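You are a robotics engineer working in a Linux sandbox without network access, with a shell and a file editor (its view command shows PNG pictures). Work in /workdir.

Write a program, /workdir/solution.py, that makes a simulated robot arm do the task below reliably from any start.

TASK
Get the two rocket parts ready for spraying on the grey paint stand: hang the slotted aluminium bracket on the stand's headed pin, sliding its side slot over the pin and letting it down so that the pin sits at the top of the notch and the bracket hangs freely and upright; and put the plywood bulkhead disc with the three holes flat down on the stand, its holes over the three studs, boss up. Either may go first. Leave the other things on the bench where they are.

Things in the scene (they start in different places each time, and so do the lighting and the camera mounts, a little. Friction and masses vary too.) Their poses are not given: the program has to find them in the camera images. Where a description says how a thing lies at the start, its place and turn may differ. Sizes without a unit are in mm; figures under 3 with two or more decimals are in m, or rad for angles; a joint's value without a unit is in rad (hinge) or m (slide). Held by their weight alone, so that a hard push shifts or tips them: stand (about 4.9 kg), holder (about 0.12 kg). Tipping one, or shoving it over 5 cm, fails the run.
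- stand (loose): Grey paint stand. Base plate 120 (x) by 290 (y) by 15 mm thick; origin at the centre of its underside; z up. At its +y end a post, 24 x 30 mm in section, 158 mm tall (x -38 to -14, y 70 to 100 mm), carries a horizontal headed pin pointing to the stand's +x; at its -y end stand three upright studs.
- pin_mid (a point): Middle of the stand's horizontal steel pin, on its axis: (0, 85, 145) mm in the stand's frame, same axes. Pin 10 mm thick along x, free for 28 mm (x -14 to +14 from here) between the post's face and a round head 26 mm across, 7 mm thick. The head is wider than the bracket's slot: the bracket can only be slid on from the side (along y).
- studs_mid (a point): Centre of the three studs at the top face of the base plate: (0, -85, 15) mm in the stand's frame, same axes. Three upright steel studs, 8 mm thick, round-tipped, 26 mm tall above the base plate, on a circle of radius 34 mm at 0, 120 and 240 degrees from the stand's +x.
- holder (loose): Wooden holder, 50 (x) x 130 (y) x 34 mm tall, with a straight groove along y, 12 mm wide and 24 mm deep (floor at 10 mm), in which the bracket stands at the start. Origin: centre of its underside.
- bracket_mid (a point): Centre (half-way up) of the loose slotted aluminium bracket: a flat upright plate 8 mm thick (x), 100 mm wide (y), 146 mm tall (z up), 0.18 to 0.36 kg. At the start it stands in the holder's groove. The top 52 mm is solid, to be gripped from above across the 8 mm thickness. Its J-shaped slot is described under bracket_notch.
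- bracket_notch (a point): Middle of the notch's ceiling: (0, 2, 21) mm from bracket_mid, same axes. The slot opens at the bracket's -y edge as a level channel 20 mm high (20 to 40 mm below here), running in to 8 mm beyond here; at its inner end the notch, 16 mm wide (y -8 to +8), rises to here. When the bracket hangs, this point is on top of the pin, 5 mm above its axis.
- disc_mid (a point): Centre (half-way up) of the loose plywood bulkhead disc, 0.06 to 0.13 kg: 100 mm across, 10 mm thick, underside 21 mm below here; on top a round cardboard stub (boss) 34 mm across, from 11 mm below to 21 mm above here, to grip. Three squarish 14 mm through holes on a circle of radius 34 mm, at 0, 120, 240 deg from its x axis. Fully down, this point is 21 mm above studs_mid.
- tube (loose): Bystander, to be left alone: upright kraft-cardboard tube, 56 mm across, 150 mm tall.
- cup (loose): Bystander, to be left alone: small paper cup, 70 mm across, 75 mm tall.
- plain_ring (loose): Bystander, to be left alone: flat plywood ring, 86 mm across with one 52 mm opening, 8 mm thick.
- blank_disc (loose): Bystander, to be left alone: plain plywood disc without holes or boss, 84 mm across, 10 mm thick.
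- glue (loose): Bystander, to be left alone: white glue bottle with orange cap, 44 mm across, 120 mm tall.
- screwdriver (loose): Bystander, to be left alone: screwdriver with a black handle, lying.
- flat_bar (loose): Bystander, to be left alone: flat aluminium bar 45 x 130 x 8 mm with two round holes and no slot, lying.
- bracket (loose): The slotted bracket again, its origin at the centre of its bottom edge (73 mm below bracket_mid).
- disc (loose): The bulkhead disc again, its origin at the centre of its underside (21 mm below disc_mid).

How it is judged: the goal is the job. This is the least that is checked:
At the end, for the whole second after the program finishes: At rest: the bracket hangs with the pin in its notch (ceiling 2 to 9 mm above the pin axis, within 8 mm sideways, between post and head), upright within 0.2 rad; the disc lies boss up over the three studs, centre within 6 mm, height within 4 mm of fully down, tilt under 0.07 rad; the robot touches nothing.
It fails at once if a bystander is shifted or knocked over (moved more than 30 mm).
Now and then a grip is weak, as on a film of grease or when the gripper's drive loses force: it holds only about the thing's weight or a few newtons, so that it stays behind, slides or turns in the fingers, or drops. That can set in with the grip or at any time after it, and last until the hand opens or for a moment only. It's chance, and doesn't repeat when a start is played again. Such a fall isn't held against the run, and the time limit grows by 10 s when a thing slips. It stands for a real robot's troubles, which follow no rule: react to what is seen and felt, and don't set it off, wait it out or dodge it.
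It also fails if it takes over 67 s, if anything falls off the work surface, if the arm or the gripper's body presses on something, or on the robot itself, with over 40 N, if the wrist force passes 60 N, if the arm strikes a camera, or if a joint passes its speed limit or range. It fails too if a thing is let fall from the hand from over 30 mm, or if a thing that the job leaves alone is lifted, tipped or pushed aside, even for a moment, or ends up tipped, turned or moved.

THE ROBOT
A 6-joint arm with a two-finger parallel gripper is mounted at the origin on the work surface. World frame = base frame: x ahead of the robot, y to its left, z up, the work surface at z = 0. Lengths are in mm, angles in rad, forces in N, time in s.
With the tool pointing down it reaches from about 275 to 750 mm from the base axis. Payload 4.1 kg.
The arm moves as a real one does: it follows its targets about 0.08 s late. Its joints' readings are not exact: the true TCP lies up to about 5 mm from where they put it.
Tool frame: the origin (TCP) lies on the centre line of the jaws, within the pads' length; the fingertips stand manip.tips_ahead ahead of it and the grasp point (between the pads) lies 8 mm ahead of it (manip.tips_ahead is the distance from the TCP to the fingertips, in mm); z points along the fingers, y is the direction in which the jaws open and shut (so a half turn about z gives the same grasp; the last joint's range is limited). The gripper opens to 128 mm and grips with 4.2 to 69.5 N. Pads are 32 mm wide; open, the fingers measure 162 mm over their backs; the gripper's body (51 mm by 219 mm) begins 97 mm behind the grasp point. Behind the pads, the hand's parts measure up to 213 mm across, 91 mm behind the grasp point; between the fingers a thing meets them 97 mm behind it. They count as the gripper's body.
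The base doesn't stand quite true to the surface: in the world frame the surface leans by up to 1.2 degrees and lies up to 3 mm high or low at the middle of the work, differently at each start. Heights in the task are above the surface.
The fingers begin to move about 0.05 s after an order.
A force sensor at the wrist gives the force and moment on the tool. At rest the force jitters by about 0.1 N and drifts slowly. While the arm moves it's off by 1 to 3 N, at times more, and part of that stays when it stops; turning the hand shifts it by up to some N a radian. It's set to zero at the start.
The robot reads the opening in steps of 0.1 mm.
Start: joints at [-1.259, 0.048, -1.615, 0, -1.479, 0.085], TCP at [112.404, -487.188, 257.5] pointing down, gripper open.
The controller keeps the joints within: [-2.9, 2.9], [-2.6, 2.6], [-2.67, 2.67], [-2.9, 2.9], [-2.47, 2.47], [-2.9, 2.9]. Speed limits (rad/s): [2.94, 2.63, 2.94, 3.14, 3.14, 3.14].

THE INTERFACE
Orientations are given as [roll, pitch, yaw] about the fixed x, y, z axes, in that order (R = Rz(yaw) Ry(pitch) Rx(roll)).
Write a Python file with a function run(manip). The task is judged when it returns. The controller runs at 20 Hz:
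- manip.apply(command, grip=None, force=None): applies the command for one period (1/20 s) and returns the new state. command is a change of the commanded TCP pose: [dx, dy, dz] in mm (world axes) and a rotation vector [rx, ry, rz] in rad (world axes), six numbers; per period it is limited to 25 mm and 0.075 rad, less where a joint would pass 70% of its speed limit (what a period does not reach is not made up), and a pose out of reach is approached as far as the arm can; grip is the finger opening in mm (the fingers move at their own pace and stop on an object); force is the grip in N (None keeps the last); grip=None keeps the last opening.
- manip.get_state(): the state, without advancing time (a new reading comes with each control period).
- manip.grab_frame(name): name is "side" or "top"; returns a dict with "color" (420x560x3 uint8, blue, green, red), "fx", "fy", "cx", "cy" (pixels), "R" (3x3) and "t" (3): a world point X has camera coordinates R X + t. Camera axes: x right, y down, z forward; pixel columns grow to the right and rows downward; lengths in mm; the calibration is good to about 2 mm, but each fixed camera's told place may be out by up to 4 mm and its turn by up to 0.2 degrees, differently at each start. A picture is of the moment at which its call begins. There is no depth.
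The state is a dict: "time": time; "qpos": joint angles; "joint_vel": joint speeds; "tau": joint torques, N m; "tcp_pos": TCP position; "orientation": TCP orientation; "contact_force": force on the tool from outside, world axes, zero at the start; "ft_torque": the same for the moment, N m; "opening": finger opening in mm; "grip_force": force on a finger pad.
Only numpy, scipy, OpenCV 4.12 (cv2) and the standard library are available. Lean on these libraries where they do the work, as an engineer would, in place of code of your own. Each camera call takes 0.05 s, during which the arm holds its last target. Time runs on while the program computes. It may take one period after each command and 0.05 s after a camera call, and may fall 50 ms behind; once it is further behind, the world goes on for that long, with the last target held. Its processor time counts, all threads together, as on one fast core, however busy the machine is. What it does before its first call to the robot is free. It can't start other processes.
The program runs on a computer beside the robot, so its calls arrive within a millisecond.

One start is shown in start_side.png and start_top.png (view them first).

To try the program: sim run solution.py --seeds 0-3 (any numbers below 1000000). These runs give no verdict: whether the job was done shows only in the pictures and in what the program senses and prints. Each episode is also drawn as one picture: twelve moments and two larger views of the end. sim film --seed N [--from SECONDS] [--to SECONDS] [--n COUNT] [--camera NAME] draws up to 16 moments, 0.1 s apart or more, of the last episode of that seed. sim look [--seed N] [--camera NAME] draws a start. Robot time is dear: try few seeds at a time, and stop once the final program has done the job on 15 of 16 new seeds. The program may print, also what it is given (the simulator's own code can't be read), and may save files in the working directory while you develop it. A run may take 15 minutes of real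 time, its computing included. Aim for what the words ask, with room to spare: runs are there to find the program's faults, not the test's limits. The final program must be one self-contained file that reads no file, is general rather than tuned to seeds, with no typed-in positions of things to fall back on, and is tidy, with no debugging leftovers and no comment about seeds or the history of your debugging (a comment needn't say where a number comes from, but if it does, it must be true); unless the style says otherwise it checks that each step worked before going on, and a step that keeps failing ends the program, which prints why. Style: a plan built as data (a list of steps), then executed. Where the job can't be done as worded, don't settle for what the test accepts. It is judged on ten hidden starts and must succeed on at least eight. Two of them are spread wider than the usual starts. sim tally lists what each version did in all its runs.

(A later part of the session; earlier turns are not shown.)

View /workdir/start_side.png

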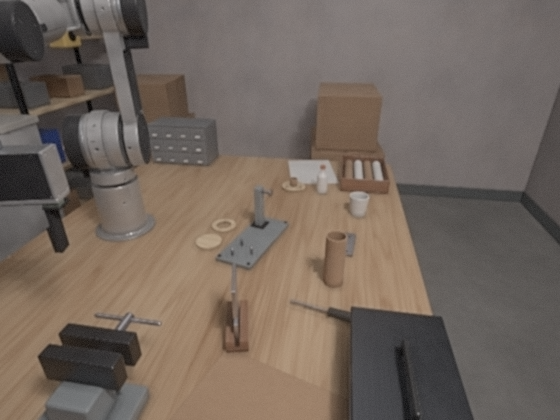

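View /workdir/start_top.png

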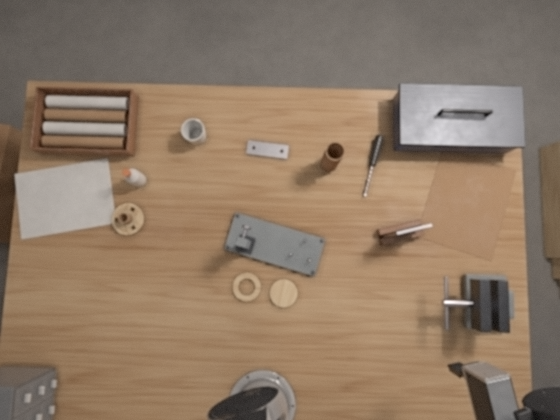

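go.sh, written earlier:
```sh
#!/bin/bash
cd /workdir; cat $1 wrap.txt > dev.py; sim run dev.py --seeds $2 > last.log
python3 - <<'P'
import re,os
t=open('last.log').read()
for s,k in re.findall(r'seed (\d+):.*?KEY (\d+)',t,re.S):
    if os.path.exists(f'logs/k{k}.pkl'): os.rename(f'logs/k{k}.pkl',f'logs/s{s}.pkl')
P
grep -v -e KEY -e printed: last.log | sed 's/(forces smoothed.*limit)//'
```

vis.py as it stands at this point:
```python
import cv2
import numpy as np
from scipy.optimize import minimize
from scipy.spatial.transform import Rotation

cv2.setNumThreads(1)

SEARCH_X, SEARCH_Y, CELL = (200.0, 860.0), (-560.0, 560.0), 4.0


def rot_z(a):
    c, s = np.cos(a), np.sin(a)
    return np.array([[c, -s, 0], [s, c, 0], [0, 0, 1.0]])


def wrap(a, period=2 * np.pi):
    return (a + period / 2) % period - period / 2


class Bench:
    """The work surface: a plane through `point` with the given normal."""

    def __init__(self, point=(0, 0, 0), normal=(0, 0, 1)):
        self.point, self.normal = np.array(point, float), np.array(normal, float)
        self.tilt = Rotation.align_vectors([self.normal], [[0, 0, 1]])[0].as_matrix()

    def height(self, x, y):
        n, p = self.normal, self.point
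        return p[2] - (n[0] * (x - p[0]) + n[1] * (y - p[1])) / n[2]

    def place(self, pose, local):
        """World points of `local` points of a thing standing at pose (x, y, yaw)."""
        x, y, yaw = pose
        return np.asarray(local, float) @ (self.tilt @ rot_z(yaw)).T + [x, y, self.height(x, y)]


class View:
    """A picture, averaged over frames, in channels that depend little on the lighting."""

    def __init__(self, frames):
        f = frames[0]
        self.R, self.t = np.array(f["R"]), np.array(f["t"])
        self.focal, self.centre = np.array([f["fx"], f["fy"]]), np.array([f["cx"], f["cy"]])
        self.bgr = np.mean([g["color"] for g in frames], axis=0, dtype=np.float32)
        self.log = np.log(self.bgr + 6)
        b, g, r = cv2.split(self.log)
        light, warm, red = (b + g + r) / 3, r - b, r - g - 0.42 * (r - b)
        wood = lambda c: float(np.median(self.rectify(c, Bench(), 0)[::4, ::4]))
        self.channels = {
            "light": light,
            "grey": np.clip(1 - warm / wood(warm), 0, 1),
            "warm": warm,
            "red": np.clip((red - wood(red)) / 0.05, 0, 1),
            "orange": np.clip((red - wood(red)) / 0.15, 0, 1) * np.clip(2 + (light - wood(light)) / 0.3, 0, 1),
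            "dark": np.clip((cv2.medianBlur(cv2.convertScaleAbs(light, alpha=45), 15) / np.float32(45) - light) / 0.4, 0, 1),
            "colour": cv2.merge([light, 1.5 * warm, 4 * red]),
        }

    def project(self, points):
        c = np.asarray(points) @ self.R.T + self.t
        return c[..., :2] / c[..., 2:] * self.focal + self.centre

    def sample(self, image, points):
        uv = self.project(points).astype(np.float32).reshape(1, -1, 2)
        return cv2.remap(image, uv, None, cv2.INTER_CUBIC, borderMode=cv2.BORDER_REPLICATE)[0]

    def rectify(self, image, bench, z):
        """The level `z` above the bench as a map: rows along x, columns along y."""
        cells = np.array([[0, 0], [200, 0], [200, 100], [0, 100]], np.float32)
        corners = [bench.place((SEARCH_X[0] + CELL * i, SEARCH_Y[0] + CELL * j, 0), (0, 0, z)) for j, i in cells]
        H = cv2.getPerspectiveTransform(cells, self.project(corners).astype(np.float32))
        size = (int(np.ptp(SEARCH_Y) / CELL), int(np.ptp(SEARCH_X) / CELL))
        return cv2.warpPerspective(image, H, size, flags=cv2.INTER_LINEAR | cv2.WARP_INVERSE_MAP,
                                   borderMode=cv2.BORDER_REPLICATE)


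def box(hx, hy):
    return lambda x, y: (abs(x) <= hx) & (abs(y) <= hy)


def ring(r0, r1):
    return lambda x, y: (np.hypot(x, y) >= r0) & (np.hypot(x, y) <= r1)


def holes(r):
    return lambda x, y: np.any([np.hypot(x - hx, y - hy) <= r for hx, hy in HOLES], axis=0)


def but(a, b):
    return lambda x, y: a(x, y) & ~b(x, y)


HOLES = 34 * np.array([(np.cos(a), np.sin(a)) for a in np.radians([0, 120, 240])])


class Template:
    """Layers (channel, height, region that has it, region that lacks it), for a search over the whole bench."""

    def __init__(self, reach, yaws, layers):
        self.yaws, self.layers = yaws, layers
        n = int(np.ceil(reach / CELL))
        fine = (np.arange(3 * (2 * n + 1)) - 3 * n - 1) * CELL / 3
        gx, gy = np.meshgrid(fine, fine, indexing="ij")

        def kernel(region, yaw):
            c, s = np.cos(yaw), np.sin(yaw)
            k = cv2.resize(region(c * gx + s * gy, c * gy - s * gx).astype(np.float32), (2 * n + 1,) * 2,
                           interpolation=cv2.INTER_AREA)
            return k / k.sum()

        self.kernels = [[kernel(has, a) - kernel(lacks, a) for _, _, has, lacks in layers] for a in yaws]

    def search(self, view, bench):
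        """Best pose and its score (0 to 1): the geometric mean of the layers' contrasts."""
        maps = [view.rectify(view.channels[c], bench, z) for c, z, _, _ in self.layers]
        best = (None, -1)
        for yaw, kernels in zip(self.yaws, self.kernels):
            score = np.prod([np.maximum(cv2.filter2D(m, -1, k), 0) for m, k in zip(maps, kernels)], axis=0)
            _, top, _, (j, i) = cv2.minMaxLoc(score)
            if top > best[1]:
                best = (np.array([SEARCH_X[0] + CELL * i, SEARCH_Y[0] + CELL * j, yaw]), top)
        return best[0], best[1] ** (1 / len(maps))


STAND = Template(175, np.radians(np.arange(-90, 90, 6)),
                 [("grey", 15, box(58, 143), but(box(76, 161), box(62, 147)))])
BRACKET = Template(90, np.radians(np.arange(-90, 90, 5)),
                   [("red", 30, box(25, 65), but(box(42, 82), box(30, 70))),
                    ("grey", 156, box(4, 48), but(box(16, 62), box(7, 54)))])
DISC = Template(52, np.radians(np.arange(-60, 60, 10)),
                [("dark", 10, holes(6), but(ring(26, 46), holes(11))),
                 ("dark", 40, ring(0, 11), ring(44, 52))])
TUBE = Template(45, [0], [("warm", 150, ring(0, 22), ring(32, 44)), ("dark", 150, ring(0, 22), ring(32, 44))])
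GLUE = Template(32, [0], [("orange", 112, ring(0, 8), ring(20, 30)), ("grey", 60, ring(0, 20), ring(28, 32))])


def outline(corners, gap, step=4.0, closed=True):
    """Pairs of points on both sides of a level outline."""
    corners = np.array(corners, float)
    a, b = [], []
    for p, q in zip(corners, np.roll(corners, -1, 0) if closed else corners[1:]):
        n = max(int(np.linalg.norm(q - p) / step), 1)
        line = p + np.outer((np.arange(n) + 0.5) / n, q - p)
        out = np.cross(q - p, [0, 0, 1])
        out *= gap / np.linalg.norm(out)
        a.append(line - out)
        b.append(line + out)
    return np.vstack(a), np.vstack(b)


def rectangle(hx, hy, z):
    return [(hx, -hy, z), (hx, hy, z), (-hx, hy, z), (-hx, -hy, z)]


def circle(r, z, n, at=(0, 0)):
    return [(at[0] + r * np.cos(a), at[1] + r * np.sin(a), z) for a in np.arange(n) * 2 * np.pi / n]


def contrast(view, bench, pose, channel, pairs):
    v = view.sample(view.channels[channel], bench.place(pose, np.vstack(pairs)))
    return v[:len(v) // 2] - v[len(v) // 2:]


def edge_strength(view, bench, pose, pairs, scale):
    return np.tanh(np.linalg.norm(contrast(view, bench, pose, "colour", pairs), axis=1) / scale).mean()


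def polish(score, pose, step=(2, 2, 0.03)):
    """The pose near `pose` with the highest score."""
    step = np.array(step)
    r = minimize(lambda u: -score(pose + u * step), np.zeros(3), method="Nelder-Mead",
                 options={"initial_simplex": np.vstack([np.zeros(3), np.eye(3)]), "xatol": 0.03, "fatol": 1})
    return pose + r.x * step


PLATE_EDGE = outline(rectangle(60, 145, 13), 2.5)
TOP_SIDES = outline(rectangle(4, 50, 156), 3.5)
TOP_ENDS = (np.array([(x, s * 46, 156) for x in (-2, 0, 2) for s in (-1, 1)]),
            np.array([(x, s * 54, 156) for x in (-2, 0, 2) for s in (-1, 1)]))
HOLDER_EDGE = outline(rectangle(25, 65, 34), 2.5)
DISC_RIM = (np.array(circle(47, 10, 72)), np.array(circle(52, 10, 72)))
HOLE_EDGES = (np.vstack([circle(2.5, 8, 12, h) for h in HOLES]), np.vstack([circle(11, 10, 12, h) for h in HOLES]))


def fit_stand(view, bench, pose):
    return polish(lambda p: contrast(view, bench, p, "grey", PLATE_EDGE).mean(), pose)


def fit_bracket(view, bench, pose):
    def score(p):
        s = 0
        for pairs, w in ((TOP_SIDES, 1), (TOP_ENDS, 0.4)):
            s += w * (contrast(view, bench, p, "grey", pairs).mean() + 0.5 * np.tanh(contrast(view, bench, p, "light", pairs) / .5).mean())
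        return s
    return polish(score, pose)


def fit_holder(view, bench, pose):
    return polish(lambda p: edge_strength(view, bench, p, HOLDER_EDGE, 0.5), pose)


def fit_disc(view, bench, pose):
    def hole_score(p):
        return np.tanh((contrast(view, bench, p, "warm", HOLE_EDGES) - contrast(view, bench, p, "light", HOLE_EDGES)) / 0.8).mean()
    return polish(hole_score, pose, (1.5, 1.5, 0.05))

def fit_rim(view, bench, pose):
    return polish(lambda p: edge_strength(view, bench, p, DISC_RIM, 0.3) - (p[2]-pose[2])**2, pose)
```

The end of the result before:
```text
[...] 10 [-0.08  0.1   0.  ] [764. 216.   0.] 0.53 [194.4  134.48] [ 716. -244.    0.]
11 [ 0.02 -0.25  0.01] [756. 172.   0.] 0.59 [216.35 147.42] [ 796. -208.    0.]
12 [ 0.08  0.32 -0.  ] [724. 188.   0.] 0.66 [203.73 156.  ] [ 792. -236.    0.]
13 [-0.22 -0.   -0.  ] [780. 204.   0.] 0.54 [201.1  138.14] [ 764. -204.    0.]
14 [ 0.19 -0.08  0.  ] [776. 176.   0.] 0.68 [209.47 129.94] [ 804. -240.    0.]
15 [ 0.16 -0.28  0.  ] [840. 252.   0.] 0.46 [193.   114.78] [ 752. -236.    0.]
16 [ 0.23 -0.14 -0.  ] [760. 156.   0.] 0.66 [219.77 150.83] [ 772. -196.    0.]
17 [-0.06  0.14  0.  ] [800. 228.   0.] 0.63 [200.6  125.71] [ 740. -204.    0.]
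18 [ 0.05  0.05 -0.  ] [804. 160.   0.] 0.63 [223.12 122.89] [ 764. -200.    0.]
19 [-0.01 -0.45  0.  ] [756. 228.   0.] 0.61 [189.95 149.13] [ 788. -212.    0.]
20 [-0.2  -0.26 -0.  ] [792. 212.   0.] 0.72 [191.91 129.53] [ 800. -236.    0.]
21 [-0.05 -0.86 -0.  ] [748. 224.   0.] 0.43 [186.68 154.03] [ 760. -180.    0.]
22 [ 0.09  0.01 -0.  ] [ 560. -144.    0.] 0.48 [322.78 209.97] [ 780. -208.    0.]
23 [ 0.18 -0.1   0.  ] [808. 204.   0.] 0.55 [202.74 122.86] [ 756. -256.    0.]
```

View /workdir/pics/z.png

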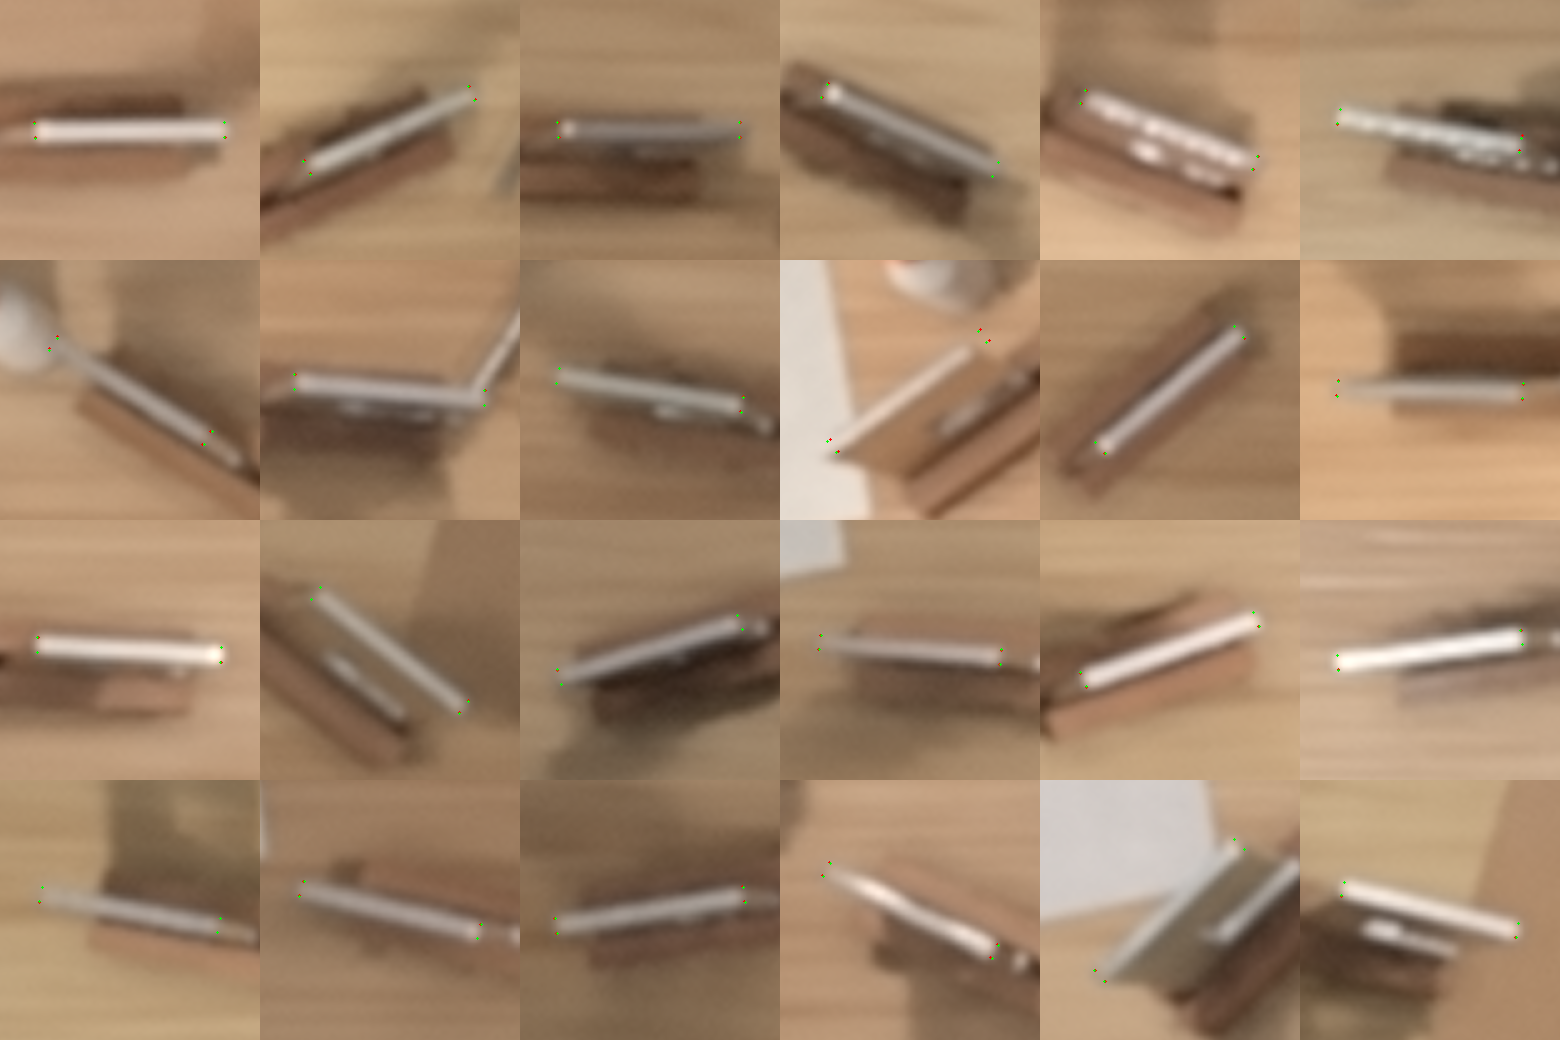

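```bash
cd /workdir; cat > solution.py <<'E'
"""Hang the slotted bracket on the paint stand's pin and put the bulkhead disc over its studs.

The top camera finds the things. The fingers then feel the stand, which gives its exact place, the
lean of the bench and the camera's offset. All fitting is done with force-guarded moves.
Units: mm, rad, N, s. A pose is (x, y, yaw) on the bench; the hand's place is that of its fingertips.
"""
from collections import Counter, namedtuple

import cv2
import numpy as np
from scipy.optimize import minimize
from scipy.spatial.transform import Rotation

cv2.setNumThreads(1)

# The stand, in its own frame.
PLATE_TOP, POST_TOP = 15.0, 158.0
POST_X, PIN_Y, PIN_Z, STUDS_Y = -26.0, 85.0, 145.0, -85.0
POST_CORNER = (-38.0, 70.0, PIN_Z)

# The bracket is gripped over its notch; the fingertips must end above the post.
BRACKET_HEIGHT, STANDING_TOP, HANGING_TOP, NOTCH_Y = 146.0, 156.0, 202.0, 2.0
BRACKET_DEPTH = 37.0
BRACKET_TIPS = BRACKET_HEIGHT - BRACKET_DEPTH    # fingertips above the bracket's bottom edge
SLIDING_TIPS = PIN_Z + 82.0 - BRACKET_DEPTH      # the pin is then in the middle of the channel
HANGING_TIPS = HANGING_TOP - BRACKET_DEPTH
NOTCH_PLAY = 3.0
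APPROACH_Y = PIN_Y + 71.0

# The disc is gripped high on its boss; the fingertips must end above the studs.
DISC_HEIGHT, DISC_TIPS, BOSS_WIDTH = 42.0, 27.0, 34.0
HOLES = 34 * np.array([(np.cos(a), np.sin(a)) for a in np.radians([0, 120, 240])])

# The robot.
DT = 0.05
UP = np.array([0.0, 0.0, 1.0])
HAND_HALF, HAND_ABOVE_TIPS = np.array([110.0, 26.0]), 100.0
WRIST_RANGE, SENSOR_ARM = 2.6, 0.25              # usable turn of the last joint; sensor to contact, in m
LIGHT_GRIP, FIRM_GRIP = 4.2, 65.0
CARRY_HEIGHT = 92.0                              # a carried part's underside clears the cup
PARKING = [(310.0, 0.0), (200.0, 400.0), (200.0, -400.0)]


class Trouble(Exception):
    """A step did not work."""


class Lost(Trouble):
    """The part is not in the hand, nor where it belongs."""


class Blocked(Trouble):
    """The part is in the hand but does not go into place."""


# ---------------------------------------------------------------- geometry

def rot_z(angle):
    c, s = np.cos(angle), np.sin(angle)
    return np.array([[c, -s, 0], [s, c, 0], [0, 0, 1.0]])


def wrap(angle, period):
    return (angle + period / 2) % period - period / 2


def bezier(a, control, b, s):
    return (1 - s) ** 2 * a + 2 * s * (1 - s) * control + s ** 2 * b


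PHASE = np.linspace(0, 1, 101)
EASE = np.cumsum(np.sin(np.pi / 2 * np.minimum(np.minimum(PHASE, 1 - PHASE) / 0.36, 1)) ** 2)
EASE /= EASE[-1]
EASE_SLOPE = np.gradient(EASE, PHASE)


class Bench:
    """The work surface: a plane through `point` with the given normal."""

    def __init__(self, point=(0, 0, 0), normal=UP):
        self.point, self.normal = np.array(point, float), np.array(normal, float)
        self.tilt = Rotation.align_vectors([self.normal], [UP])[0].as_matrix()

    @classmethod
    def under(cls, points, heights):
        """The bench that lies the given heights below three points."""
        normal = UP
        for _ in range(3):
            a, b, c = np.array(points) - np.outer(heights, normal)
            normal = np.cross(b - a, c - a)
            normal /= np.linalg.norm(normal) * np.sign(normal[2])
        return cls(a, normal)

    def raised(self, height):
        return Bench(self.point + height * self.normal, self.normal)

    def height_of(self, point):
        return (point - self.point) @ self.normal

    def at_height(self, point, height):
        return point + (height - self.height_of(point)) * self.normal

    def place(self, pose, local):
        """World points of the `local` points of a thing that stands at `pose`."""
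        origin = np.array([pose[0], pose[1], 0.0])
        origin[2] = -self.height_of(origin) / self.normal[2]
        return np.asarray(local, float) @ (self.tilt @ rot_z(pose[2])).T + origin


# ---------------------------------------------------------------- vision

MAP_ORIGIN, MAP_SIZE, CELL = np.array([200.0, -580.0]), (165, 290), 4.0


class View:
    """A picture, averaged over frames, in channels that depend little on the lighting."""

    def __init__(self, frames):
        f = frames[0]
        self.R, self.t = np.array(f["R"]), np.array(f["t"])
        self.focal, self.centre = np.array([f["fx"], f["fy"]]), np.array([f["cx"], f["cy"]])
        self.shift = np.zeros(3)
        b, g, r = cv2.split(np.log(np.mean([f["color"] for f in frames], axis=0, dtype=np.float32) + 6))
        light, warm, red = (b + g + r) / 3, r - b, r - g - 0.42 * (r - b)
        wood_light, wood_warm, wood_red = (float(np.median(self.rectify(c, Bench(), 0))) for c in (light, warm, red))
        around = cv2.medianBlur(cv2.convertScaleAbs(light, alpha=45), 15) / np.float32(45)
        grey = np.clip(1 - warm / wood_warm, 0, 1)
        self.channels = {
            "light": light,
            "warm": warm,
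            "grey": grey,
            "metal": light + 0.6 * grey,
            "hole": warm - light,
            "red": np.clip((red - wood_red) / 0.05, 0, 1),
            "orange": np.clip((red - wood_red) / 0.15, 0, 1) * np.clip(2 + (light - wood_light) / 0.3, 0, 1),
            "dark": np.clip((around - light) / 0.4, 0, 1),
        }

    def project(self, points):
        c = (np.asarray(points) - self.shift) @ self.R.T + self.t
        return (c[..., :2] / c[..., 2:] * self.focal + self.centre).astype(np.float32)

    def sample(self, channel, points):
        values = cv2.remap(self.channels[channel], self.project(points).reshape(1, -1, 2), None,
                           cv2.INTER_CUBIC, borderMode=cv2.BORDER_REPLICATE)
        return values.reshape(points.shape[:-1])

    def contrast(self, channel, pairs):
        inside, outside = self.sample(channel, pairs)
        return inside - outside

    def rectify(self, image, bench, height):
        """The level `height` above the bench as a map: rows along x, columns along y."""
        cells = np.array([[0, 0], [200, 0], [200, 100], [0, 100]], np.float32)
        corners = [bench.place((*(MAP_ORIGIN + CELL * c[::-1]), 0), height * UP) for c in cells]
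        return cv2.warpPerspective(image, cv2.getPerspectiveTransform(cells, self.project(corners)), MAP_SIZE[::-1],
                                   flags=cv2.INTER_LINEAR | cv2.WARP_INVERSE_MAP, borderMode=cv2.BORDER_REPLICATE)


def box(half_x, half_y):
    return lambda x, y: (abs(x) <= half_x) & (abs(y) <= half_y)


def ring(inner, outer):
    return lambda x, y: (np.hypot(x, y) >= inner) & (np.hypot(x, y) <= outer)


def holes(radius):
    return lambda x, y: np.any([np.hypot(x - hx, y - hy) <= radius for hx, hy in HOLES], axis=0)


def without(region, hollow):
    return lambda x, y: region(x, y) & ~hollow(x, y)


class Template:
    """A thing's look, as layers (channel, height, region high in that channel, region low in it)."""

    def __init__(self, name, least_score, reach, yaws, layers):
        self.name, self.least_score, self.yaws, self.layers = name, least_score, np.radians(yaws), layers
        size = 2 * int(np.ceil(reach / CELL)) + 1
        fine = (np.arange(3 * size) - (3 * size - 1) / 2) * CELL / 3
        x, y = np.meshgrid(fine, fine, indexing="ij")

        def kernel(region, yaw):
            c, s = np.cos(yaw), np.sin(yaw)
            k = cv2.resize(region(c * x + s * y, c * y - s * x).astype(np.float32), (size, size),
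                           interpolation=cv2.INTER_AREA)
            return k / k.sum()

        self.kernels = [[kernel(high, a) - kernel(low, a) for _, _, high, low in layers] for a in self.yaws]

    def search(self, view, bench):
        """The pose on the whole bench at which the geometric mean of the layers' contrasts is highest."""
        maps = [view.rectify(view.channels[channel], bench, height) for channel, height, _, _ in self.layers]
        scores = np.array([np.prod([np.maximum(cv2.filter2D(m, -1, k), 0) for m, k in zip(maps, kernels)], axis=0)
                           for kernels in self.kernels])
        turn, row, column = np.unravel_index(scores.argmax(), scores.shape)
        if scores.max() ** (1 / len(maps)) < self.least_score:
            raise Lost(f"{self.name} is not to be seen")
        return np.array([*(MAP_ORIGIN + CELL * np.array([row, column])), self.yaws[turn]])


STAND = Template("the stand", 0.4, 178, range(-90, 90, 6),
                 [("grey", PLATE_TOP, box(58, 143), without(box(76, 161), box(62, 147)))])
BRACKET = Template("a bracket standing in the holder", 0.2, 92, range(-90, 90, 5),
                   [("red", 30, box(25, 65), without(box(42, 82), box(30, 70))),
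                    ("grey", STANDING_TOP, box(4, 48), without(box(16, 62), box(7, 54)))])
DISC = Template("a disc lying boss up", 0.35, 52, range(-60, 60, 10),
                [("dark", 10, holes(6), without(ring(26, 46), holes(11))),
                 ("dark", 40, ring(0, 11), ring(44, 52))])
TUBE = Template("the tube", 0, 45, [0],
                [("warm", 150, ring(0, 22), ring(32, 44)), ("dark", 150, ring(0, 22), ring(32, 44))])
GLUE = Template("the glue", 0, 32, [0],
                [("orange", 112, ring(0, 8), ring(20, 30)), ("grey", 60, ring(0, 20), ring(28, 32))])


def edge_pairs(xs, ys, z, across):
    """Points just inside and just outside a grid of edge points; `across` leads outward on the + side."""
    edge = np.array([(x, y, z) for x in xs for y in ys], float)
    return np.array([edge - np.sign(edge) * across, edge + np.sign(edge) * across])


def circle(radius, z, count, centre=(0, 0)):
    a = np.arange(count) * 2 * np.pi / count
    return np.c_[centre[0] + radius * np.cos(a), centre[1] + radius * np.sin(a), np.full(count, z)]


PLATE_EDGES = np.hstack([edge_pairs((-60, 60), np.linspace(-142, 142, 72), 13, (2.5, 0, 0)),
                         edge_pairs(np.linspace(-57, 57, 30), (-145, 145), 13, (0, 2.5, 0))])
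POST_FOOT = np.array([(POST_X + x, PIN_Y + y, PLATE_TOP) for x in range(-24, 25, 4) for y in range(-24, 25, 4)])
BRACKET_SIDES = edge_pairs((-4.5, 4.5), np.linspace(-47, 47, 25), STANDING_TOP, (3, 0, 0))
BRACKET_ENDS = edge_pairs((-1.5, 1.5), (-50, 50), STANDING_TOP, (0, 3.5, 0))
HOLE_EDGES = np.array([np.vstack([circle(r, z, 12, h) for h in HOLES]) for r, z in ((2.5, 8), (11, 10))])
DISC_RIM = np.array([circle(53, 10, 60), circle(47, 10, 60)])


def polish(score, pose):
    """The pose near `pose` with the highest score."""
    step = np.array([2, 2, 0.04])
    best = minimize(lambda u: -score(pose + u * step), np.zeros(3), method="Nelder-Mead",
                    options={"initial_simplex": np.vstack([np.zeros(3), np.eye(3)]), "xatol": 0.02})
    return pose + best.x * step


def find_stand(view, bench):
    pose = polish(lambda p: view.contrast("grey", bench.place(p, PLATE_EDGES)).mean(), STAND.search(view, bench))
    return max((pose, pose + (0, 0, np.pi)), key=lambda p: view.sample("light", bench.place(p, POST_FOOT)).std())


def find_bracket(view, bench):
    """The pose of the bracket in its holder, up to a half turn."""
    def score(pose):
        sides, ends = (np.tanh(np.maximum(view.contrast("metal", bench.place(pose, pairs)), 0) / 0.8).mean()
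                       for pairs in (BRACKET_SIDES, BRACKET_ENDS))
        return sides + 0.3 * ends

    rough = BRACKET.search(view, bench)
    return max((polish(score, rough + rot_z(rough[2]) @ (0, y, 0)) for y in (-10, 0, 10)), key=score)


def find_disc(view, bench):
    return polish(lambda p: np.tanh(view.contrast("hole", bench.place(p, HOLE_EDGES)) / 0.8).mean(),
                  DISC.search(view, bench))


# ---------------------------------------------------------------- the arm

def wrist_turn(jaw, point):
    """The last joint's angle, roughly, with the hand over `point` and the jaws opening along heading `jaw`."""
    return np.arctan2(point[1], point[0]) - jaw + np.pi / 2


class Arm:
    """Moves the fingertips with the hand square to the bench, and watches what it holds."""

    def __init__(self, manip):
        self.manip, self.state = manip, manip.get_state()
        self.target = self.tips
        self.rotation = Rotation.from_euler("xyz", self.state["orientation"])
        self.jaw = self.state["orientation"][2] + np.pi / 2
        self.tilt = np.eye(3)
        self.grip = self.force = self.held_width = None
        self.readings = [self.wrench]

    @property
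    def tips(self):
        hand = Rotation.from_euler("xyz", self.state["orientation"])
        return self.state["tcp_pos"] + hand.apply(UP * self.manip.tips_ahead)

    @property
    def wrench(self):
        """Force on the tool; then its level part again, from the moment, which is less noisy."""
        mx, my, _ = self.state["ft_torque"]
        force = self.state["contact_force"]
        return np.array([force, (-my / SENSOR_ARM, mx / SENSOR_ARM, force[2])])

    def felt(self):
        return np.mean(self.readings[-3:], axis=0)

    def tick(self, target, rotation=None):
        rotation = self.rotation if rotation is None else rotation
        ahead = UP * self.manip.tips_ahead
        shift = target - rotation.apply(ahead) - self.target + self.rotation.apply(ahead)
        self.state = self.manip.apply(np.r_[shift, (rotation * self.rotation.inv()).as_rotvec()], self.grip, self.force)
        self.target, self.rotation = target, rotation
        self.readings.append(self.wrench)

    def check_held(self):
        if self.held_width and self.state["opening"] < self.held_width - 3:
            self.held_width = None
            raise Lost("the part has left the fingers")

    def wait(self, seconds):
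        for _ in range(round(seconds / DT)):
            self.tick(self.target)
            self.check_held()

    def move(self, *points, jaw=None, main=0, bend=None):
        """Go through `points` on smooth, slightly overlapping legs.

        On the leg numbered `main` the hand turns to `jaw` and the path is drawn towards the point `bend`.
        """
        ends = np.array([self.target, *points])
        a, b = ends[:-1], ends[1:]
        controls = (a + b) / 2
        if bend is not None:
            controls[main] = bend
        jaw0, rotation0 = self.jaw, self.rotation
        turn = 0.0 if jaw is None else jaw - jaw0
        square = Rotation.from_matrix(self.tilt @ rot_z(jaw0 - np.pi / 2) @ np.diag([1.0, -1.0, -1.0]))
        lean = (square * rotation0.inv()).as_rotvec()

        rates = np.gradient(bezier(a, controls, b, EASE[:, None, None]), PHASE, axis=0)
        pulls = np.gradient(rates, PHASE, axis=0)
        spans = np.max([np.linalg.norm(rates, axis=2).max(0) / 450, np.full(len(a), 0.25),
                        np.sqrt(np.linalg.norm(pulls / (1200, 1200, 900), axis=2).max(0))], axis=0)
        joint_turn = wrist_turn(jaw0 + turn, b[main]) - wrist_turn(jaw0, a[main])
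        spans[main] = max(spans[main], EASE_SLOPE.max() * max(abs(turn) / 1.45, abs(joint_turn) / 1.8))
        starts = np.r_[0, np.cumsum(spans[:-1] - 0.3 * np.minimum(spans[:-1], spans[1:]))]

        for t in np.arange(DT, starts[-1] + spans[-1] + DT, DT):
            s = np.interp((t - starts) / spans, PHASE, EASE)
            before, self.jaw = self.target, jaw0 + turn * s[main]
            self.tick(ends[0] + (bezier(a, controls, b, s[:, None]) - a).sum(0),
                      Rotation.from_rotvec(self.tilt[:, 2] * turn * s[main])
                      * Rotation.from_rotvec(lean * s[main]) * rotation0)
            try:
                self.check_held()
            except Lost:
                self.brake(self.target - before)
                raise
        self.settle()

    def brake(self, step):
        ticks = int(np.linalg.norm(step) / 3) + 1
        for share in np.linspace(1, 0, ticks + 1)[1:]:
            self.tick(self.target + share * step)

    def settle(self):
        for _ in range(10):
            before = self.tips
            self.wait(DT)
            if np.linalg.norm(self.tips - before) < 0.25 and np.linalg.norm(self.tips - self.target) < 1.5:
                return
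        if np.linalg.norm(self.tips - self.target) > 8:
            raise Trouble("the arm did not get to its goal")

    def push(self, direction, stages, give=()):
        """Advance in stages (distance, speed, force limit), yielding to forces along the axes `give`.

        Returns the fingertips' place when the limit was met, or None if it was not.
        """
        base, gone, end, pace = self.felt(), 0.0, 0.0, 0.0
        give = np.reshape(give, (-1, 3))
        given = np.zeros(len(give))
        for distance, speed, limit in stages:
            end += distance
            while gone < end:
                pace += np.clip(speed - pace, -200 * DT, 200 * DT)
                gone += pace * DT
                side = give @ (self.wrench - base)[0]
                yielded = np.clip(given + 0.04 * (side - np.clip(side, -1, 1)), -5, 5) - given
                given += yielded
                self.tick(self.target + direction * pace * DT + yielded @ give)
                self.check_held()
                if (base - self.wrench)[1] @ direction > limit:
                    touch = self.tips
                    self.tick(self.target + direction * ((touch - self.target) @ direction))
                    return touch
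        return None

    def touch_down(self, what, distance, speed=14):
        touch = self.push(-self.tilt[:, 2], [(distance, speed, 2.5)])
        if touch is None:
            raise Lost(f"{what} was not felt")
        return touch

    def set_fingers(self, opening, force=None):
        self.grip, self.force, self.held_width = opening, force, None

    def fingers(self, opening, force=None):
        """Move the fingers until they stand still; returns the opening."""
        self.set_fingers(opening, force)
        openings = []
        while len(openings) < 4 or (np.ptp(openings[-2:]) > 0.4 and len(openings) < 40):
            self.wait(DT)
            openings.append(self.state["opening"])
        return openings[-1]

    def grasp(self, width):
        """Close gently, so that the part can line up with the pads, then firmly."""
        self.fingers(0, 10)
        opening = self.fingers(0, FIRM_GRIP)
        if abs(opening - width) > 3:
            self.fingers(width + 24)
            raise Lost(f"the fingers closed to {opening:.1f} mm, not to {width:.0f}")
        self.held_width = opening


# ---------------------------------------------------------------- the job

class Job:
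    """What is known of the scene, and the actions that the plan is made of."""

    def __init__(self, manip):
        self.manip, self.arm, self.bench = manip, Arm(manip), Bench()
        self.camera_shift = np.zeros(3)
        self.first_view = self.stand = self.bracket = self.disc = self.disc_home = None
        self.bystanders = []
        self.disc_level = self.turn = self.empty_weight = 0.0
        self.searches = 0
        self.placed = set()

    # -- places and clearances

    def at(self, *local):
        return self.bench.place(self.stand, local)

    def axis(self, *local):
        return self.at(*local) - self.at(0, 0, 0)

    def on_stand(self, point):
        return (point - self.at(0, 0, 0)) @ self.bench.tilt @ rot_z(self.stand[2])

    def obstacles(self, above, bracket=True):
        """Upright cylinders (x, y, radius) around the things that reach higher than `above`."""
        things = self.bystanders + [(*self.at(x, PIN_Y, PIN_Z)[:2], r, POST_TOP)
                                    for x, r in ((POST_X, 19), (0, 8), (17, 13))]
        if bracket and "bracket" in self.placed:
            things += [(*self.at(0, PIN_Y + y, PIN_Z)[:2], 14, HANGING_TOP) for y in range(-44, 45, 22)]
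        elif bracket:
            things += [(*self.bench.place(self.bracket, (0, y, 100))[:2], 16, STANDING_TOP) for y in range(-44, 45, 22)]
        return np.array([t[:3] for t in things if t[3] > above]).reshape(-1, 3)

    def crowding(self, point, jaw):
        """How much room the hand's body lacks, with the fingertips at `point`; very high if the wrist can't turn so."""
        things = self.obstacles(self.bench.height_of(point) + HAND_ABOVE_TIPS - 12)
        beyond = abs((things[:, :2] - point[:2]) @ rot_z(jaw)[:2, :2]) - HAND_HALF
        room = np.linalg.norm(np.maximum(beyond, 0), axis=1) - things[:, 2]
        return 25 - room.min(initial=25) + 1000 * (abs(wrist_turn(jaw, point)) > WRIST_RANGE)

    def best_jaw(self, points, heading=None):
        """The nearest jaw heading that is free at all points: along `heading`, if that is given."""
        now = self.arm.jaw
        options = now + np.radians(range(-180, 180, 10)) if heading is None else heading + np.pi * np.arange(-3, 4)
        return min(options, key=lambda jaw: abs(jaw - now) + sum(self.crowding(p, jaw) for p in points))

    def detour(self, start, goal, things, body, jaw):
        """The bend of the shortest arc within reach that keeps `body` off `things`, and the room it lacks.

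        `body` is (offsets across the jaws' heading, radius).
        """
        s = np.linspace(0, 1, 41)
        steps = np.arange(-420, 421, 35)
        bends = (start + goal) / 2 + np.array([(x, y, 0) for x in steps for y in steps]) @ self.bench.tilt.T
        arcs = bezier(start[:2], bends[:, None, :2], goal[:2], s[:, None])
        reach = np.linalg.norm(arcs, axis=2)
        lack = np.maximum(reach - max(730, reach[0, 0], reach[0, -1]), min(300, reach[0, 0], reach[0, -1]) - reach)
        headings = self.arm.jaw + (jaw - self.arm.jaw) * s
        across = np.c_[-np.sin(headings), np.cos(headings)]
        from_ends = np.minimum(*(np.linalg.norm(arcs - end[:2], axis=2) for end in (start, goal)))
        margin = np.minimum(3 + 0.2 * from_ends, 25)
        for x, y, radius in things:
            for offset in body[0]:
                room = np.linalg.norm(arcs + offset * across - (x, y), axis=2) - radius - body[1]
                lack = np.maximum(lack, margin - room)
        lack = np.maximum(lack.max(axis=1), 0)
        best = np.argmin(np.linalg.norm(np.diff(arcs, axis=1), axis=2).sum(axis=1) + 100 * lack)
        return bends[best], lack[best]

    def travel(self, goal, jaw):
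        """Take the empty hand to `goal`, over everything."""
        height = (HANGING_TOP if "bracket" in self.placed else POST_TOP) + 32
        start, over = (self.bench.at_height(p, max(height, self.bench.height_of(p))) for p in (self.arm.target, goal))
        self.arm.move(start, over, goal, jaw=jaw, main=1, bend=self.detour(start, over, [], None, jaw)[0])

    def carry(self, goal, jaw, tips_height, body, bracket):
        """Take a part to `goal`: low, around the tall things, or over them if there is no way around."""
        for underside in (CARRY_HEIGHT, POST_TOP + 20, HANGING_TOP + 20):
            start, over = (self.bench.at_height(p, underside + tips_height) for p in (self.arm.target, goal))
            bend, lack = self.detour(start, over, self.obstacles(underside - 12, bracket), body, jaw)
            if lack < 3:
                break
        self.arm.move(start, over, goal, jaw=jaw, main=1, bend=bend)

    def look(self):
        view = View([self.manip.grab_frame("top") for _ in range(3)])
        view.shift = self.camera_shift
        return view

    def step_back_and_look(self, attempt=0):
        spot = self.bench.place((*PARKING[attempt % len(PARKING)], 0), (HANGING_TOP + 40) * UP)
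        self.travel(spot, self.best_jaw([spot]))
        return self.look()

    def search_again(self, find):
        """Look for a lost part, from up to as many parking places as there are."""
        for attempt in range(len(PARKING)):
            view = self.step_back_and_look(attempt)
            try:
                return view, find(view, self.bench)
            except Lost as trouble:
                reason = trouble
        raise Trouble(reason)

    # -- finding the things

    def survey(self):
        view = self.first_view = self.look()
        self.stand, self.bracket = find_stand(view, self.bench), find_bracket(view, self.bench)
        self.bystanders = [(*template.search(view, self.bench)[:2], radius, height)
                           for template, radius, height in ((TUBE, 33, 150), (GLUE, 27, 120))]

    def pinch_post(self, inward):
        """Close gently until one finger meets the post's face that looks against `inward`; a point on that face."""
        arm = self.arm
        before = arm.felt()
        opening = arm.fingers(0, LIGHT_GRIP)
        face, pressed = arm.tips - inward * opening / 2, (before - arm.wrench)[0] @ inward
        arm.set_fingers(100)
        arm.wait(0.1)
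        if pressed < LIGHT_GRIP:
            raise Trouble("the post's face was not felt")
        return face

    def align_stand(self, x_face, y_face):
        ex, ey, corner = self.axis(1, 0, 0), self.axis(0, 1, 0), self.at(*POST_CORNER)
        error = ex * ((x_face - corner) @ ex) + ey * ((y_face - corner) @ ey)
        self.stand = self.stand + (error[0], error[1], 0)

    def feel_stand(self):
        """Touch the post's top, two of its faces and the base plate twice; correct bench, stand and camera."""
        arm, above, beside = self.arm, POST_TOP + 10, POST_TOP - 18
        arm.set_fingers(0, 20)
        top = self.at(POST_X, PIN_Y, POST_TOP + 16)
        self.travel(top, self.best_jaw([top], self.stand[2] + np.pi / 2))
        touches = [arm.touch_down("the post", 32)]
        self.bench = Bench(touches[0] - POST_TOP * UP)

        arm.set_fingers(100)
        arm.move(self.at(POST_X, PIN_Y + 16, above))
        arm.move(self.at(POST_X, PIN_Y + 16, beside))
        y_face = self.pinch_post(self.axis(0, 1, 0))
        arm.move(self.at(POST_X, PIN_Y + 16, above), self.at(-2, PIN_Y, above), self.at(-2, PIN_Y, beside),
                 jaw=self.best_jaw([top], self.stand[2]), main=1)
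        x_face = self.pinch_post(self.axis(1, 0, 0))
        self.align_stand(x_face, y_face)

        spots = [self.at(x, -15, PLATE_TOP + 8) for x in (-40, 40)]
        arm.move(self.at(-2, PIN_Y, above + 5))
        arm.set_fingers(0, 20)
        arm.move(self.at(-40, -15, above + 5), spots[0], jaw=self.best_jaw(spots))
        touches.append(arm.touch_down("the base plate", 16))
        arm.move(spots[0], spots[1])
        touches.append(arm.touch_down("the base plate", 16))

        self.bench = Bench.under(touches, (POST_TOP, PLATE_TOP, PLATE_TOP))
        if self.bench.normal[2] < np.cos(0.04):
            raise Trouble("the touches do not fit a stand on the bench")
        arm.tilt = self.bench.tilt
        view = self.first_view
        self.stand = find_stand(view, self.bench)
        seen = self.at(0, 0, 0)
        self.align_stand(x_face, y_face)
        view.shift = self.camera_shift = view.shift + self.at(0, 0, 0) - seen
        self.bracket = find_bracket(view, self.bench)
        self.disc = self.disc_home = find_disc(view, self.bench)

    # -- the bracket

    def find_bracket_again(self):
        self.arm.fingers(32)
        self.bracket = self.search_again(find_bracket)[1]

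    def grip_bracket(self):
        """Grip it, taking the slot to open to the side that needs the smaller turn; sliding it on tests that."""
        self.turn = wrap(self.stand[2] - self.bracket[2], np.pi)
        self.bracket[2] = self.stand[2] - self.turn
        grip = self.bench.place(self.bracket, (0, NOTCH_Y, STANDING_TOP - BRACKET_DEPTH))
        pin = self.at(0, APPROACH_Y, SLIDING_TIPS)
        jaw = min(self.bracket[2] + np.pi * np.arange(-3, 4),
                  key=lambda j: abs(j - self.arm.jaw) + self.crowding(grip, j) + self.crowding(pin, j + self.turn))
        self.arm.set_fingers(36)
        self.travel(grip, jaw)
        self.empty_weight = self.arm.felt()[0, 2]
        self.arm.grasp(8)

    def regrip_bracket(self):
        """Stand it on the base plate between loose fingers, which squares it, and grip it afresh."""
        arm, side, clear = self.arm, 45, SLIDING_TIPS + 12
        rest = self.at(side, 20, PLATE_TOP + BRACKET_TIPS)
        arm.move(self.at(0, APPROACH_Y, self.on_stand(arm.target)[2]), self.at(side, APPROACH_Y, clear),
                 self.at(side, 20, clear), rest + self.axis(0, 0, 46))
        touch = arm.touch_down("the base plate under the bracket", 56, 22)
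        sag = self.bench.height_of(touch) - self.bench.height_of(rest)
        print("sag", sag)
        arm.set_fingers(13)
        arm.move(rest)
        arm.grasp(8)
        self.turn = 0.0
        if abs(sag) < 2.5:    # it sat true in the hand, so its slot is on the other side
            self.turn = min((-np.pi, np.pi), key=lambda t: abs(wrist_turn(arm.jaw + t, rest)))

    def carry_bracket(self):
        self.carry(self.at(0, APPROACH_Y, SLIDING_TIPS), self.arm.jaw + self.turn, BRACKET_TIPS,
                   (range(-45, 46, 18), 9), bracket=False)

    def slide_bracket_on(self):
        """Slowly through the slot's mouth, faster along the channel, slowly up to its end; then back under the notch."""
        arm, inward = self.arm, self.axis(0, -1, 0)
        touch = arm.push(inward, [(23, 22, 1.5), (38, 50, 7), (20, 10, 3), (12, 15, 3)], give=[self.axis(0, 0, 1)])
        print("slide", None if touch is None else self.on_stand(touch) - (0, PIN_Y - 3, SLIDING_TIPS))
        if touch is None:     # the bracket has given way in the fingers
            arm.move(arm.target + inward * (self.on_stand(arm.target)[1] - PIN_Y))
        elif self.on_stand(touch)[1] > PIN_Y + 15:
            raise Blocked("the pin does not pass along the slot")
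        else:
            arm.move(touch - NOTCH_PLAY * inward)

    def let_bracket_down(self):
        arm = self.arm
        fall = self.on_stand(arm.target)[2] - HANGING_TIPS
        touch = arm.push(self.axis(0, 0, -1), [(fall - 7, 22, 2), (12, 8, 2)], give=[self.axis(0, 1, 0)])
        print("hang", None if touch is None else self.on_stand(touch) - (0, PIN_Y, HANGING_TIPS))
        if touch is None and arm.felt()[0, 2] < self.empty_weight - 1.2:
            arm.move(self.bench.at_height(arm.target, SLIDING_TIPS))
            raise Blocked("the pin does not take the bracket's weight")
        arm.wait(0.15)
        arm.fingers(36)
        self.placed.add("bracket")

    # -- the disc

    def set_disc_aside(self):
        arm = self.arm
        self.carry(self.bench.place(self.disc_home, (0, 0, DISC_TIPS + 20)), arm.jaw - self.turn,
                   DISC_TIPS, ([0], 52), bracket=True)
        arm.touch_down("the bench under the disc", 30, 20)

    def feel_disc_level(self, centre, highest):
        """The height of the disc's underside above the bench, from a touch on its boss."""
        over = self.bench.at_height(centre, highest + DISC_HEIGHT + 6)
        if np.linalg.norm(self.arm.target[:2] - over[:2]) < 10:
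            self.arm.move(over)
            self.arm.fingers(12, 20)
        else:
            self.arm.set_fingers(12, 20)
            self.travel(over, self.best_jaw([self.bench.at_height(centre, DISC_HEIGHT)]))
        level = self.bench.height_of(self.arm.touch_down("the disc's boss", highest + 14, 20)) - DISC_HEIGHT
        self.arm.move(self.arm.target + self.axis(0, 0, 8))
        return level

    def find_disc_again(self):
        self.arm.fingers(56)
        view, pose = self.search_again(find_disc)
        x, y, _ = self.on_stand(self.bench.place(pose, (0, 0, 0)))
        near_stand = abs(x) < 115 and abs(y) < 200
        guess = find_disc(view, self.bench.raised(25)) if near_stand else pose
        self.disc_level = self.feel_disc_level(self.bench.place(guess, (0, 0, 0)), 45 if near_stand else 12)
        self.disc = find_disc(view, self.bench.raised(self.disc_level))
        x, y, _ = self.on_stand(self.bench.place(self.disc, (0, 0, self.disc_level)))
        print("disc again", self.disc, self.disc_level, x, y - STUDS_Y)
        if np.hypot(x, y - STUDS_Y) < 7 and abs(self.disc_level - PLATE_TOP) < 2.5:
            self.placed.add("disc")

    def grip_disc(self):
        """Squeeze the boss one way, then grip it at right angles to that: it is then centred in the hand."""
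        arm = self.arm
        grip = self.bench.place(self.disc, (0, 0, self.disc_level + DISC_TIPS))
        seat = self.at(0, STUDS_Y, PLATE_TOP + DISC_TIPS)
        least = wrap(self.stand[2] - self.disc[2], 2 * np.pi / 3)
        headings = arm.jaw + np.radians(range(-180, 181, 10))
        at_grip = [self.crowding(grip, jaw) for jaw in headings]
        turns = (least, least - np.sign(least) * 2 * np.pi / 3)
        at_seat = [[self.crowding(seat, jaw + turn) + abs(turn) for turn in turns] for jaw in headings]
        first, second = min(((i, j) for i in range(len(headings)) for j in (i - 9, i + 9) if 0 <= j < len(headings)),
                            key=lambda o: abs(headings[o[0]] - arm.jaw) + at_grip[o[0]] + at_grip[o[1]] + min(at_seat[o[1]]))
        self.turn = turns[np.argmin(at_seat[second])]

        arm.set_fingers(58)
        self.travel(grip, headings[first])
        if abs(arm.fingers(0, 10) - BOSS_WIDTH) > 3:
            raise Lost("the boss is not between the fingers")
        arm.set_fingers(52)
        arm.wait(0.1)
        if max(at_grip[min(first, second):max(first, second) + 1]) > 10:
            clear = self.bench.at_height(grip, HANGING_TOP + 20 - HAND_ABOVE_TIPS)
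            arm.move(clear, clear, grip, jaw=headings[second], main=1)
        else:
            arm.move(grip, jaw=headings[second])
        arm.grasp(BOSS_WIDTH)

    def carry_disc(self):
        self.carry(self.at(0, STUDS_Y, PLATE_TOP + 36 + DISC_TIPS), self.arm.jaw + self.turn,
                   DISC_TIPS, ([0], 52), bracket=True)

    def seat_disc(self):
        """Lower it over the studs, yielding sideways; if it stops at an odd height, let go and feel how it lies."""
        arm = self.arm
        touch = arm.push(self.axis(0, 0, -1), [(16, 16, 10), (13, 22, 8), (12, 10, 5)],
                         give=[self.axis(1, 0, 0), self.axis(0, 1, 0)])
        gap = self.bench.height_of(arm.tips) - DISC_TIPS - PLATE_TOP
        print("seat", touch is not None, self.on_stand(arm.tips) - (0, STUDS_Y, DISC_TIPS + PLATE_TOP))
        if gap > 18:
            raise Blocked("the holes do not meet the studs")
        arm.fingers(46)
        if touch is None or abs(gap) > 3:
            gap = self.feel_disc_level(self.at(0, STUDS_Y, 0), PLATE_TOP + max(gap, 0) + 8) - PLATE_TOP
            print("felt gap", gap)
            if abs(gap) > 2.5:
                raise Lost("the disc is not down on the base plate")
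        self.placed.add("disc")

    # -- the result

    def inspect(self):
        self.step_back_and_look()


# A step is skipped once its part is placed. A remedy is entered only after a failure, and leads on down the list.
Step = namedtuple("Step", "action part remedy if_lost if_blocked", defaults=(None, False, None, None))

PLAN = [
    Step(Job.survey, if_lost=Job.survey),
    Step(Job.feel_stand),
    Step(Job.find_bracket_again, "bracket", remedy=True),
    Step(Job.grip_bracket, "bracket", if_lost=Job.find_bracket_again),
    Step(Job.regrip_bracket, "bracket", remedy=True, if_lost=Job.find_bracket_again),
    Step(Job.carry_bracket, "bracket", if_lost=Job.find_bracket_again),
    Step(Job.slide_bracket_on, "bracket", if_lost=Job.find_bracket_again, if_blocked=Job.regrip_bracket),
    Step(Job.let_bracket_down, "bracket", if_lost=Job.find_bracket_again, if_blocked=Job.regrip_bracket),
    Step(Job.set_disc_aside, "disc", remedy=True, if_lost=Job.find_disc_again),
    Step(Job.find_disc_again, "disc", remedy=True, if_lost=Job.find_disc_again),
    Step(Job.grip_disc, "disc", if_lost=Job.find_disc_again),
    Step(Job.carry_disc, "disc", if_lost=Job.find_disc_again),
    Step(Job.seat_disc, "disc", if_lost=Job.find_disc_again, if_blocked=Job.set_disc_aside),
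    Step(Job.inspect),
]
MAX_FAILURES = 3


def run(manip):
    job, failures = Job(manip), Counter()
    actions = [step.action for step in PLAN]
    index, mending = 0, False
    while index < len(PLAN):
        step = PLAN[index]
        index += 1
        if step.part in job.placed or (step.remedy and not mending):
            continue
        name = step.action.__name__.replace("_", " ")
        try:
            step.action(job)
            mending = step.remedy
            print("%.1f" % job.arm.state["time"], name, end="; ")
        except Trouble as trouble:
            print(f"{job.arm.state['time']:.1f} s: '{name}' failed: {trouble}")
            failures[name] += 1
            remedy = {Lost: step.if_lost, Blocked: step.if_blocked}.get(type(trouble))
            if remedy is None or failures[name] >= MAX_FAILURES:
                print("Giving up: the job is not done.")
                return
            index, mending = actions.index(remedy), True
    print("The bracket hangs on the pin and the disc is down over the studs.")
E
cat >> wrap.txt <<'E'
    weak=[l[3]['time'] for i,l in enumerate(log) if l[2]==65 and log[i-4][2]==65 and l[3]['opening']>5 and l[3]['grip_force']<50]
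    if weak: print('WEAK',round(weak[0],2),round(weak[-1],2),len(weak))
E
time ./go.sh solution.py 0-3
```

```text
seed 0: ran (45.8 s, 0.7 s of it while the program computed)
  peaks : {'wrist_N': 29.33, 'joint_speed': 0.51}
    0.0 survey; 16.4 feel stand; 20.3 grip bracket; 24.3 carry bracket; slide [0.083 1.366 0.04 ]
    27.5 slide bracket on; hang [0.118 1.322 1.304]
    29.6 let bracket down; 35.4 grip disc; 38.9 carry disc; seat True [ 0.019 -0.266 -0.099]
    41.6 seat disc; 44.3 inspect; The bracket hangs on the pin and the disc is down over the studs.
seed 1: ran (46.45 s, 0.65 s of it while the program computed)
  peaks : {'wrist_N': 22.94, 'joint_speed': 0.46}
    0.0 survey; 16.9 feel stand; 20.8 grip bracket; 24.6 carry bracket; slide [-0.04  -0.892  0.511]
    27.9 slide bracket on; hang [ 0.019 -1.421  3.08 ]
    29.9 let bracket down; 35.8 grip disc; 39.4 carry disc; seat True [ 0.122 -0.523 -0.884]
    42.2 seat disc; 45.0 inspect; The bracket hangs on the pin and the disc is down over the studs.
seed 2: ran (63.99 s, 0.79 s of it while the program computed)
  peaks : {'wrist_N': 29.33, 'joint_speed': 0.47}
    0.0 survey; 17.1 feel stand; 21.1 grip bracket; 25.1 carry bracket; slide [ 0.277 -9.712  0.493]
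    29.3 slide bracket on; hang [ 0.567 -9.083  6.063]
    30.9 let bracket down; 38.5 grip disc; 39.0 s: 'carry disc' failed: the part has left the fingers
    disc again [529.126 409.514  -0.597] -0.34149159172105925 -143.3253462700773 463.792591812421
    47.3 find disc again; 53.5 grip disc; 57.1 carry disc; seat True [ 0.307 -0.387 -0.087]
    59.8 seat disc; 62.5 inspect; The bracket hangs on the pin and the disc is down over the studs.
    WEAK 21.14 38.89 162
seed 3: ran (45.72 s, 0.67 s of it while the program computed)
  peaks : {'wrist_N': 23.57, 'joint_speed': 0.46}
    0.0 survey; 17.0 feel stand; 21.0 grip bracket; 24.6 carry bracket; slide [0.08  2.386 0.506]
    27.6 slide bracket on; hang [0.23  1.933 3.045]
    29.7 let bracket down; 35.4 grip disc; 38.7 carry disc; seat True [ 0.526 -0.503 -2.568]
    41.7 seat disc; 44.3 inspect; The bracket hangs on the pin and the disc is down over the studs.
    WEAK 35.42 41.42 121
seed 0 drawn, picture: /workdir/pics/film_34_0.png
seed 1 drawn, picture: /workdir/pics/film_34_1.png
seed 2 drawn, picture: /workdir/pics/film_34_2.png
seed 3 drawn, picture: /workdir/pics/film_34_3.png
4 run

real	1m1.580s
user	0m0.060s
sys	0m0.018s
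```

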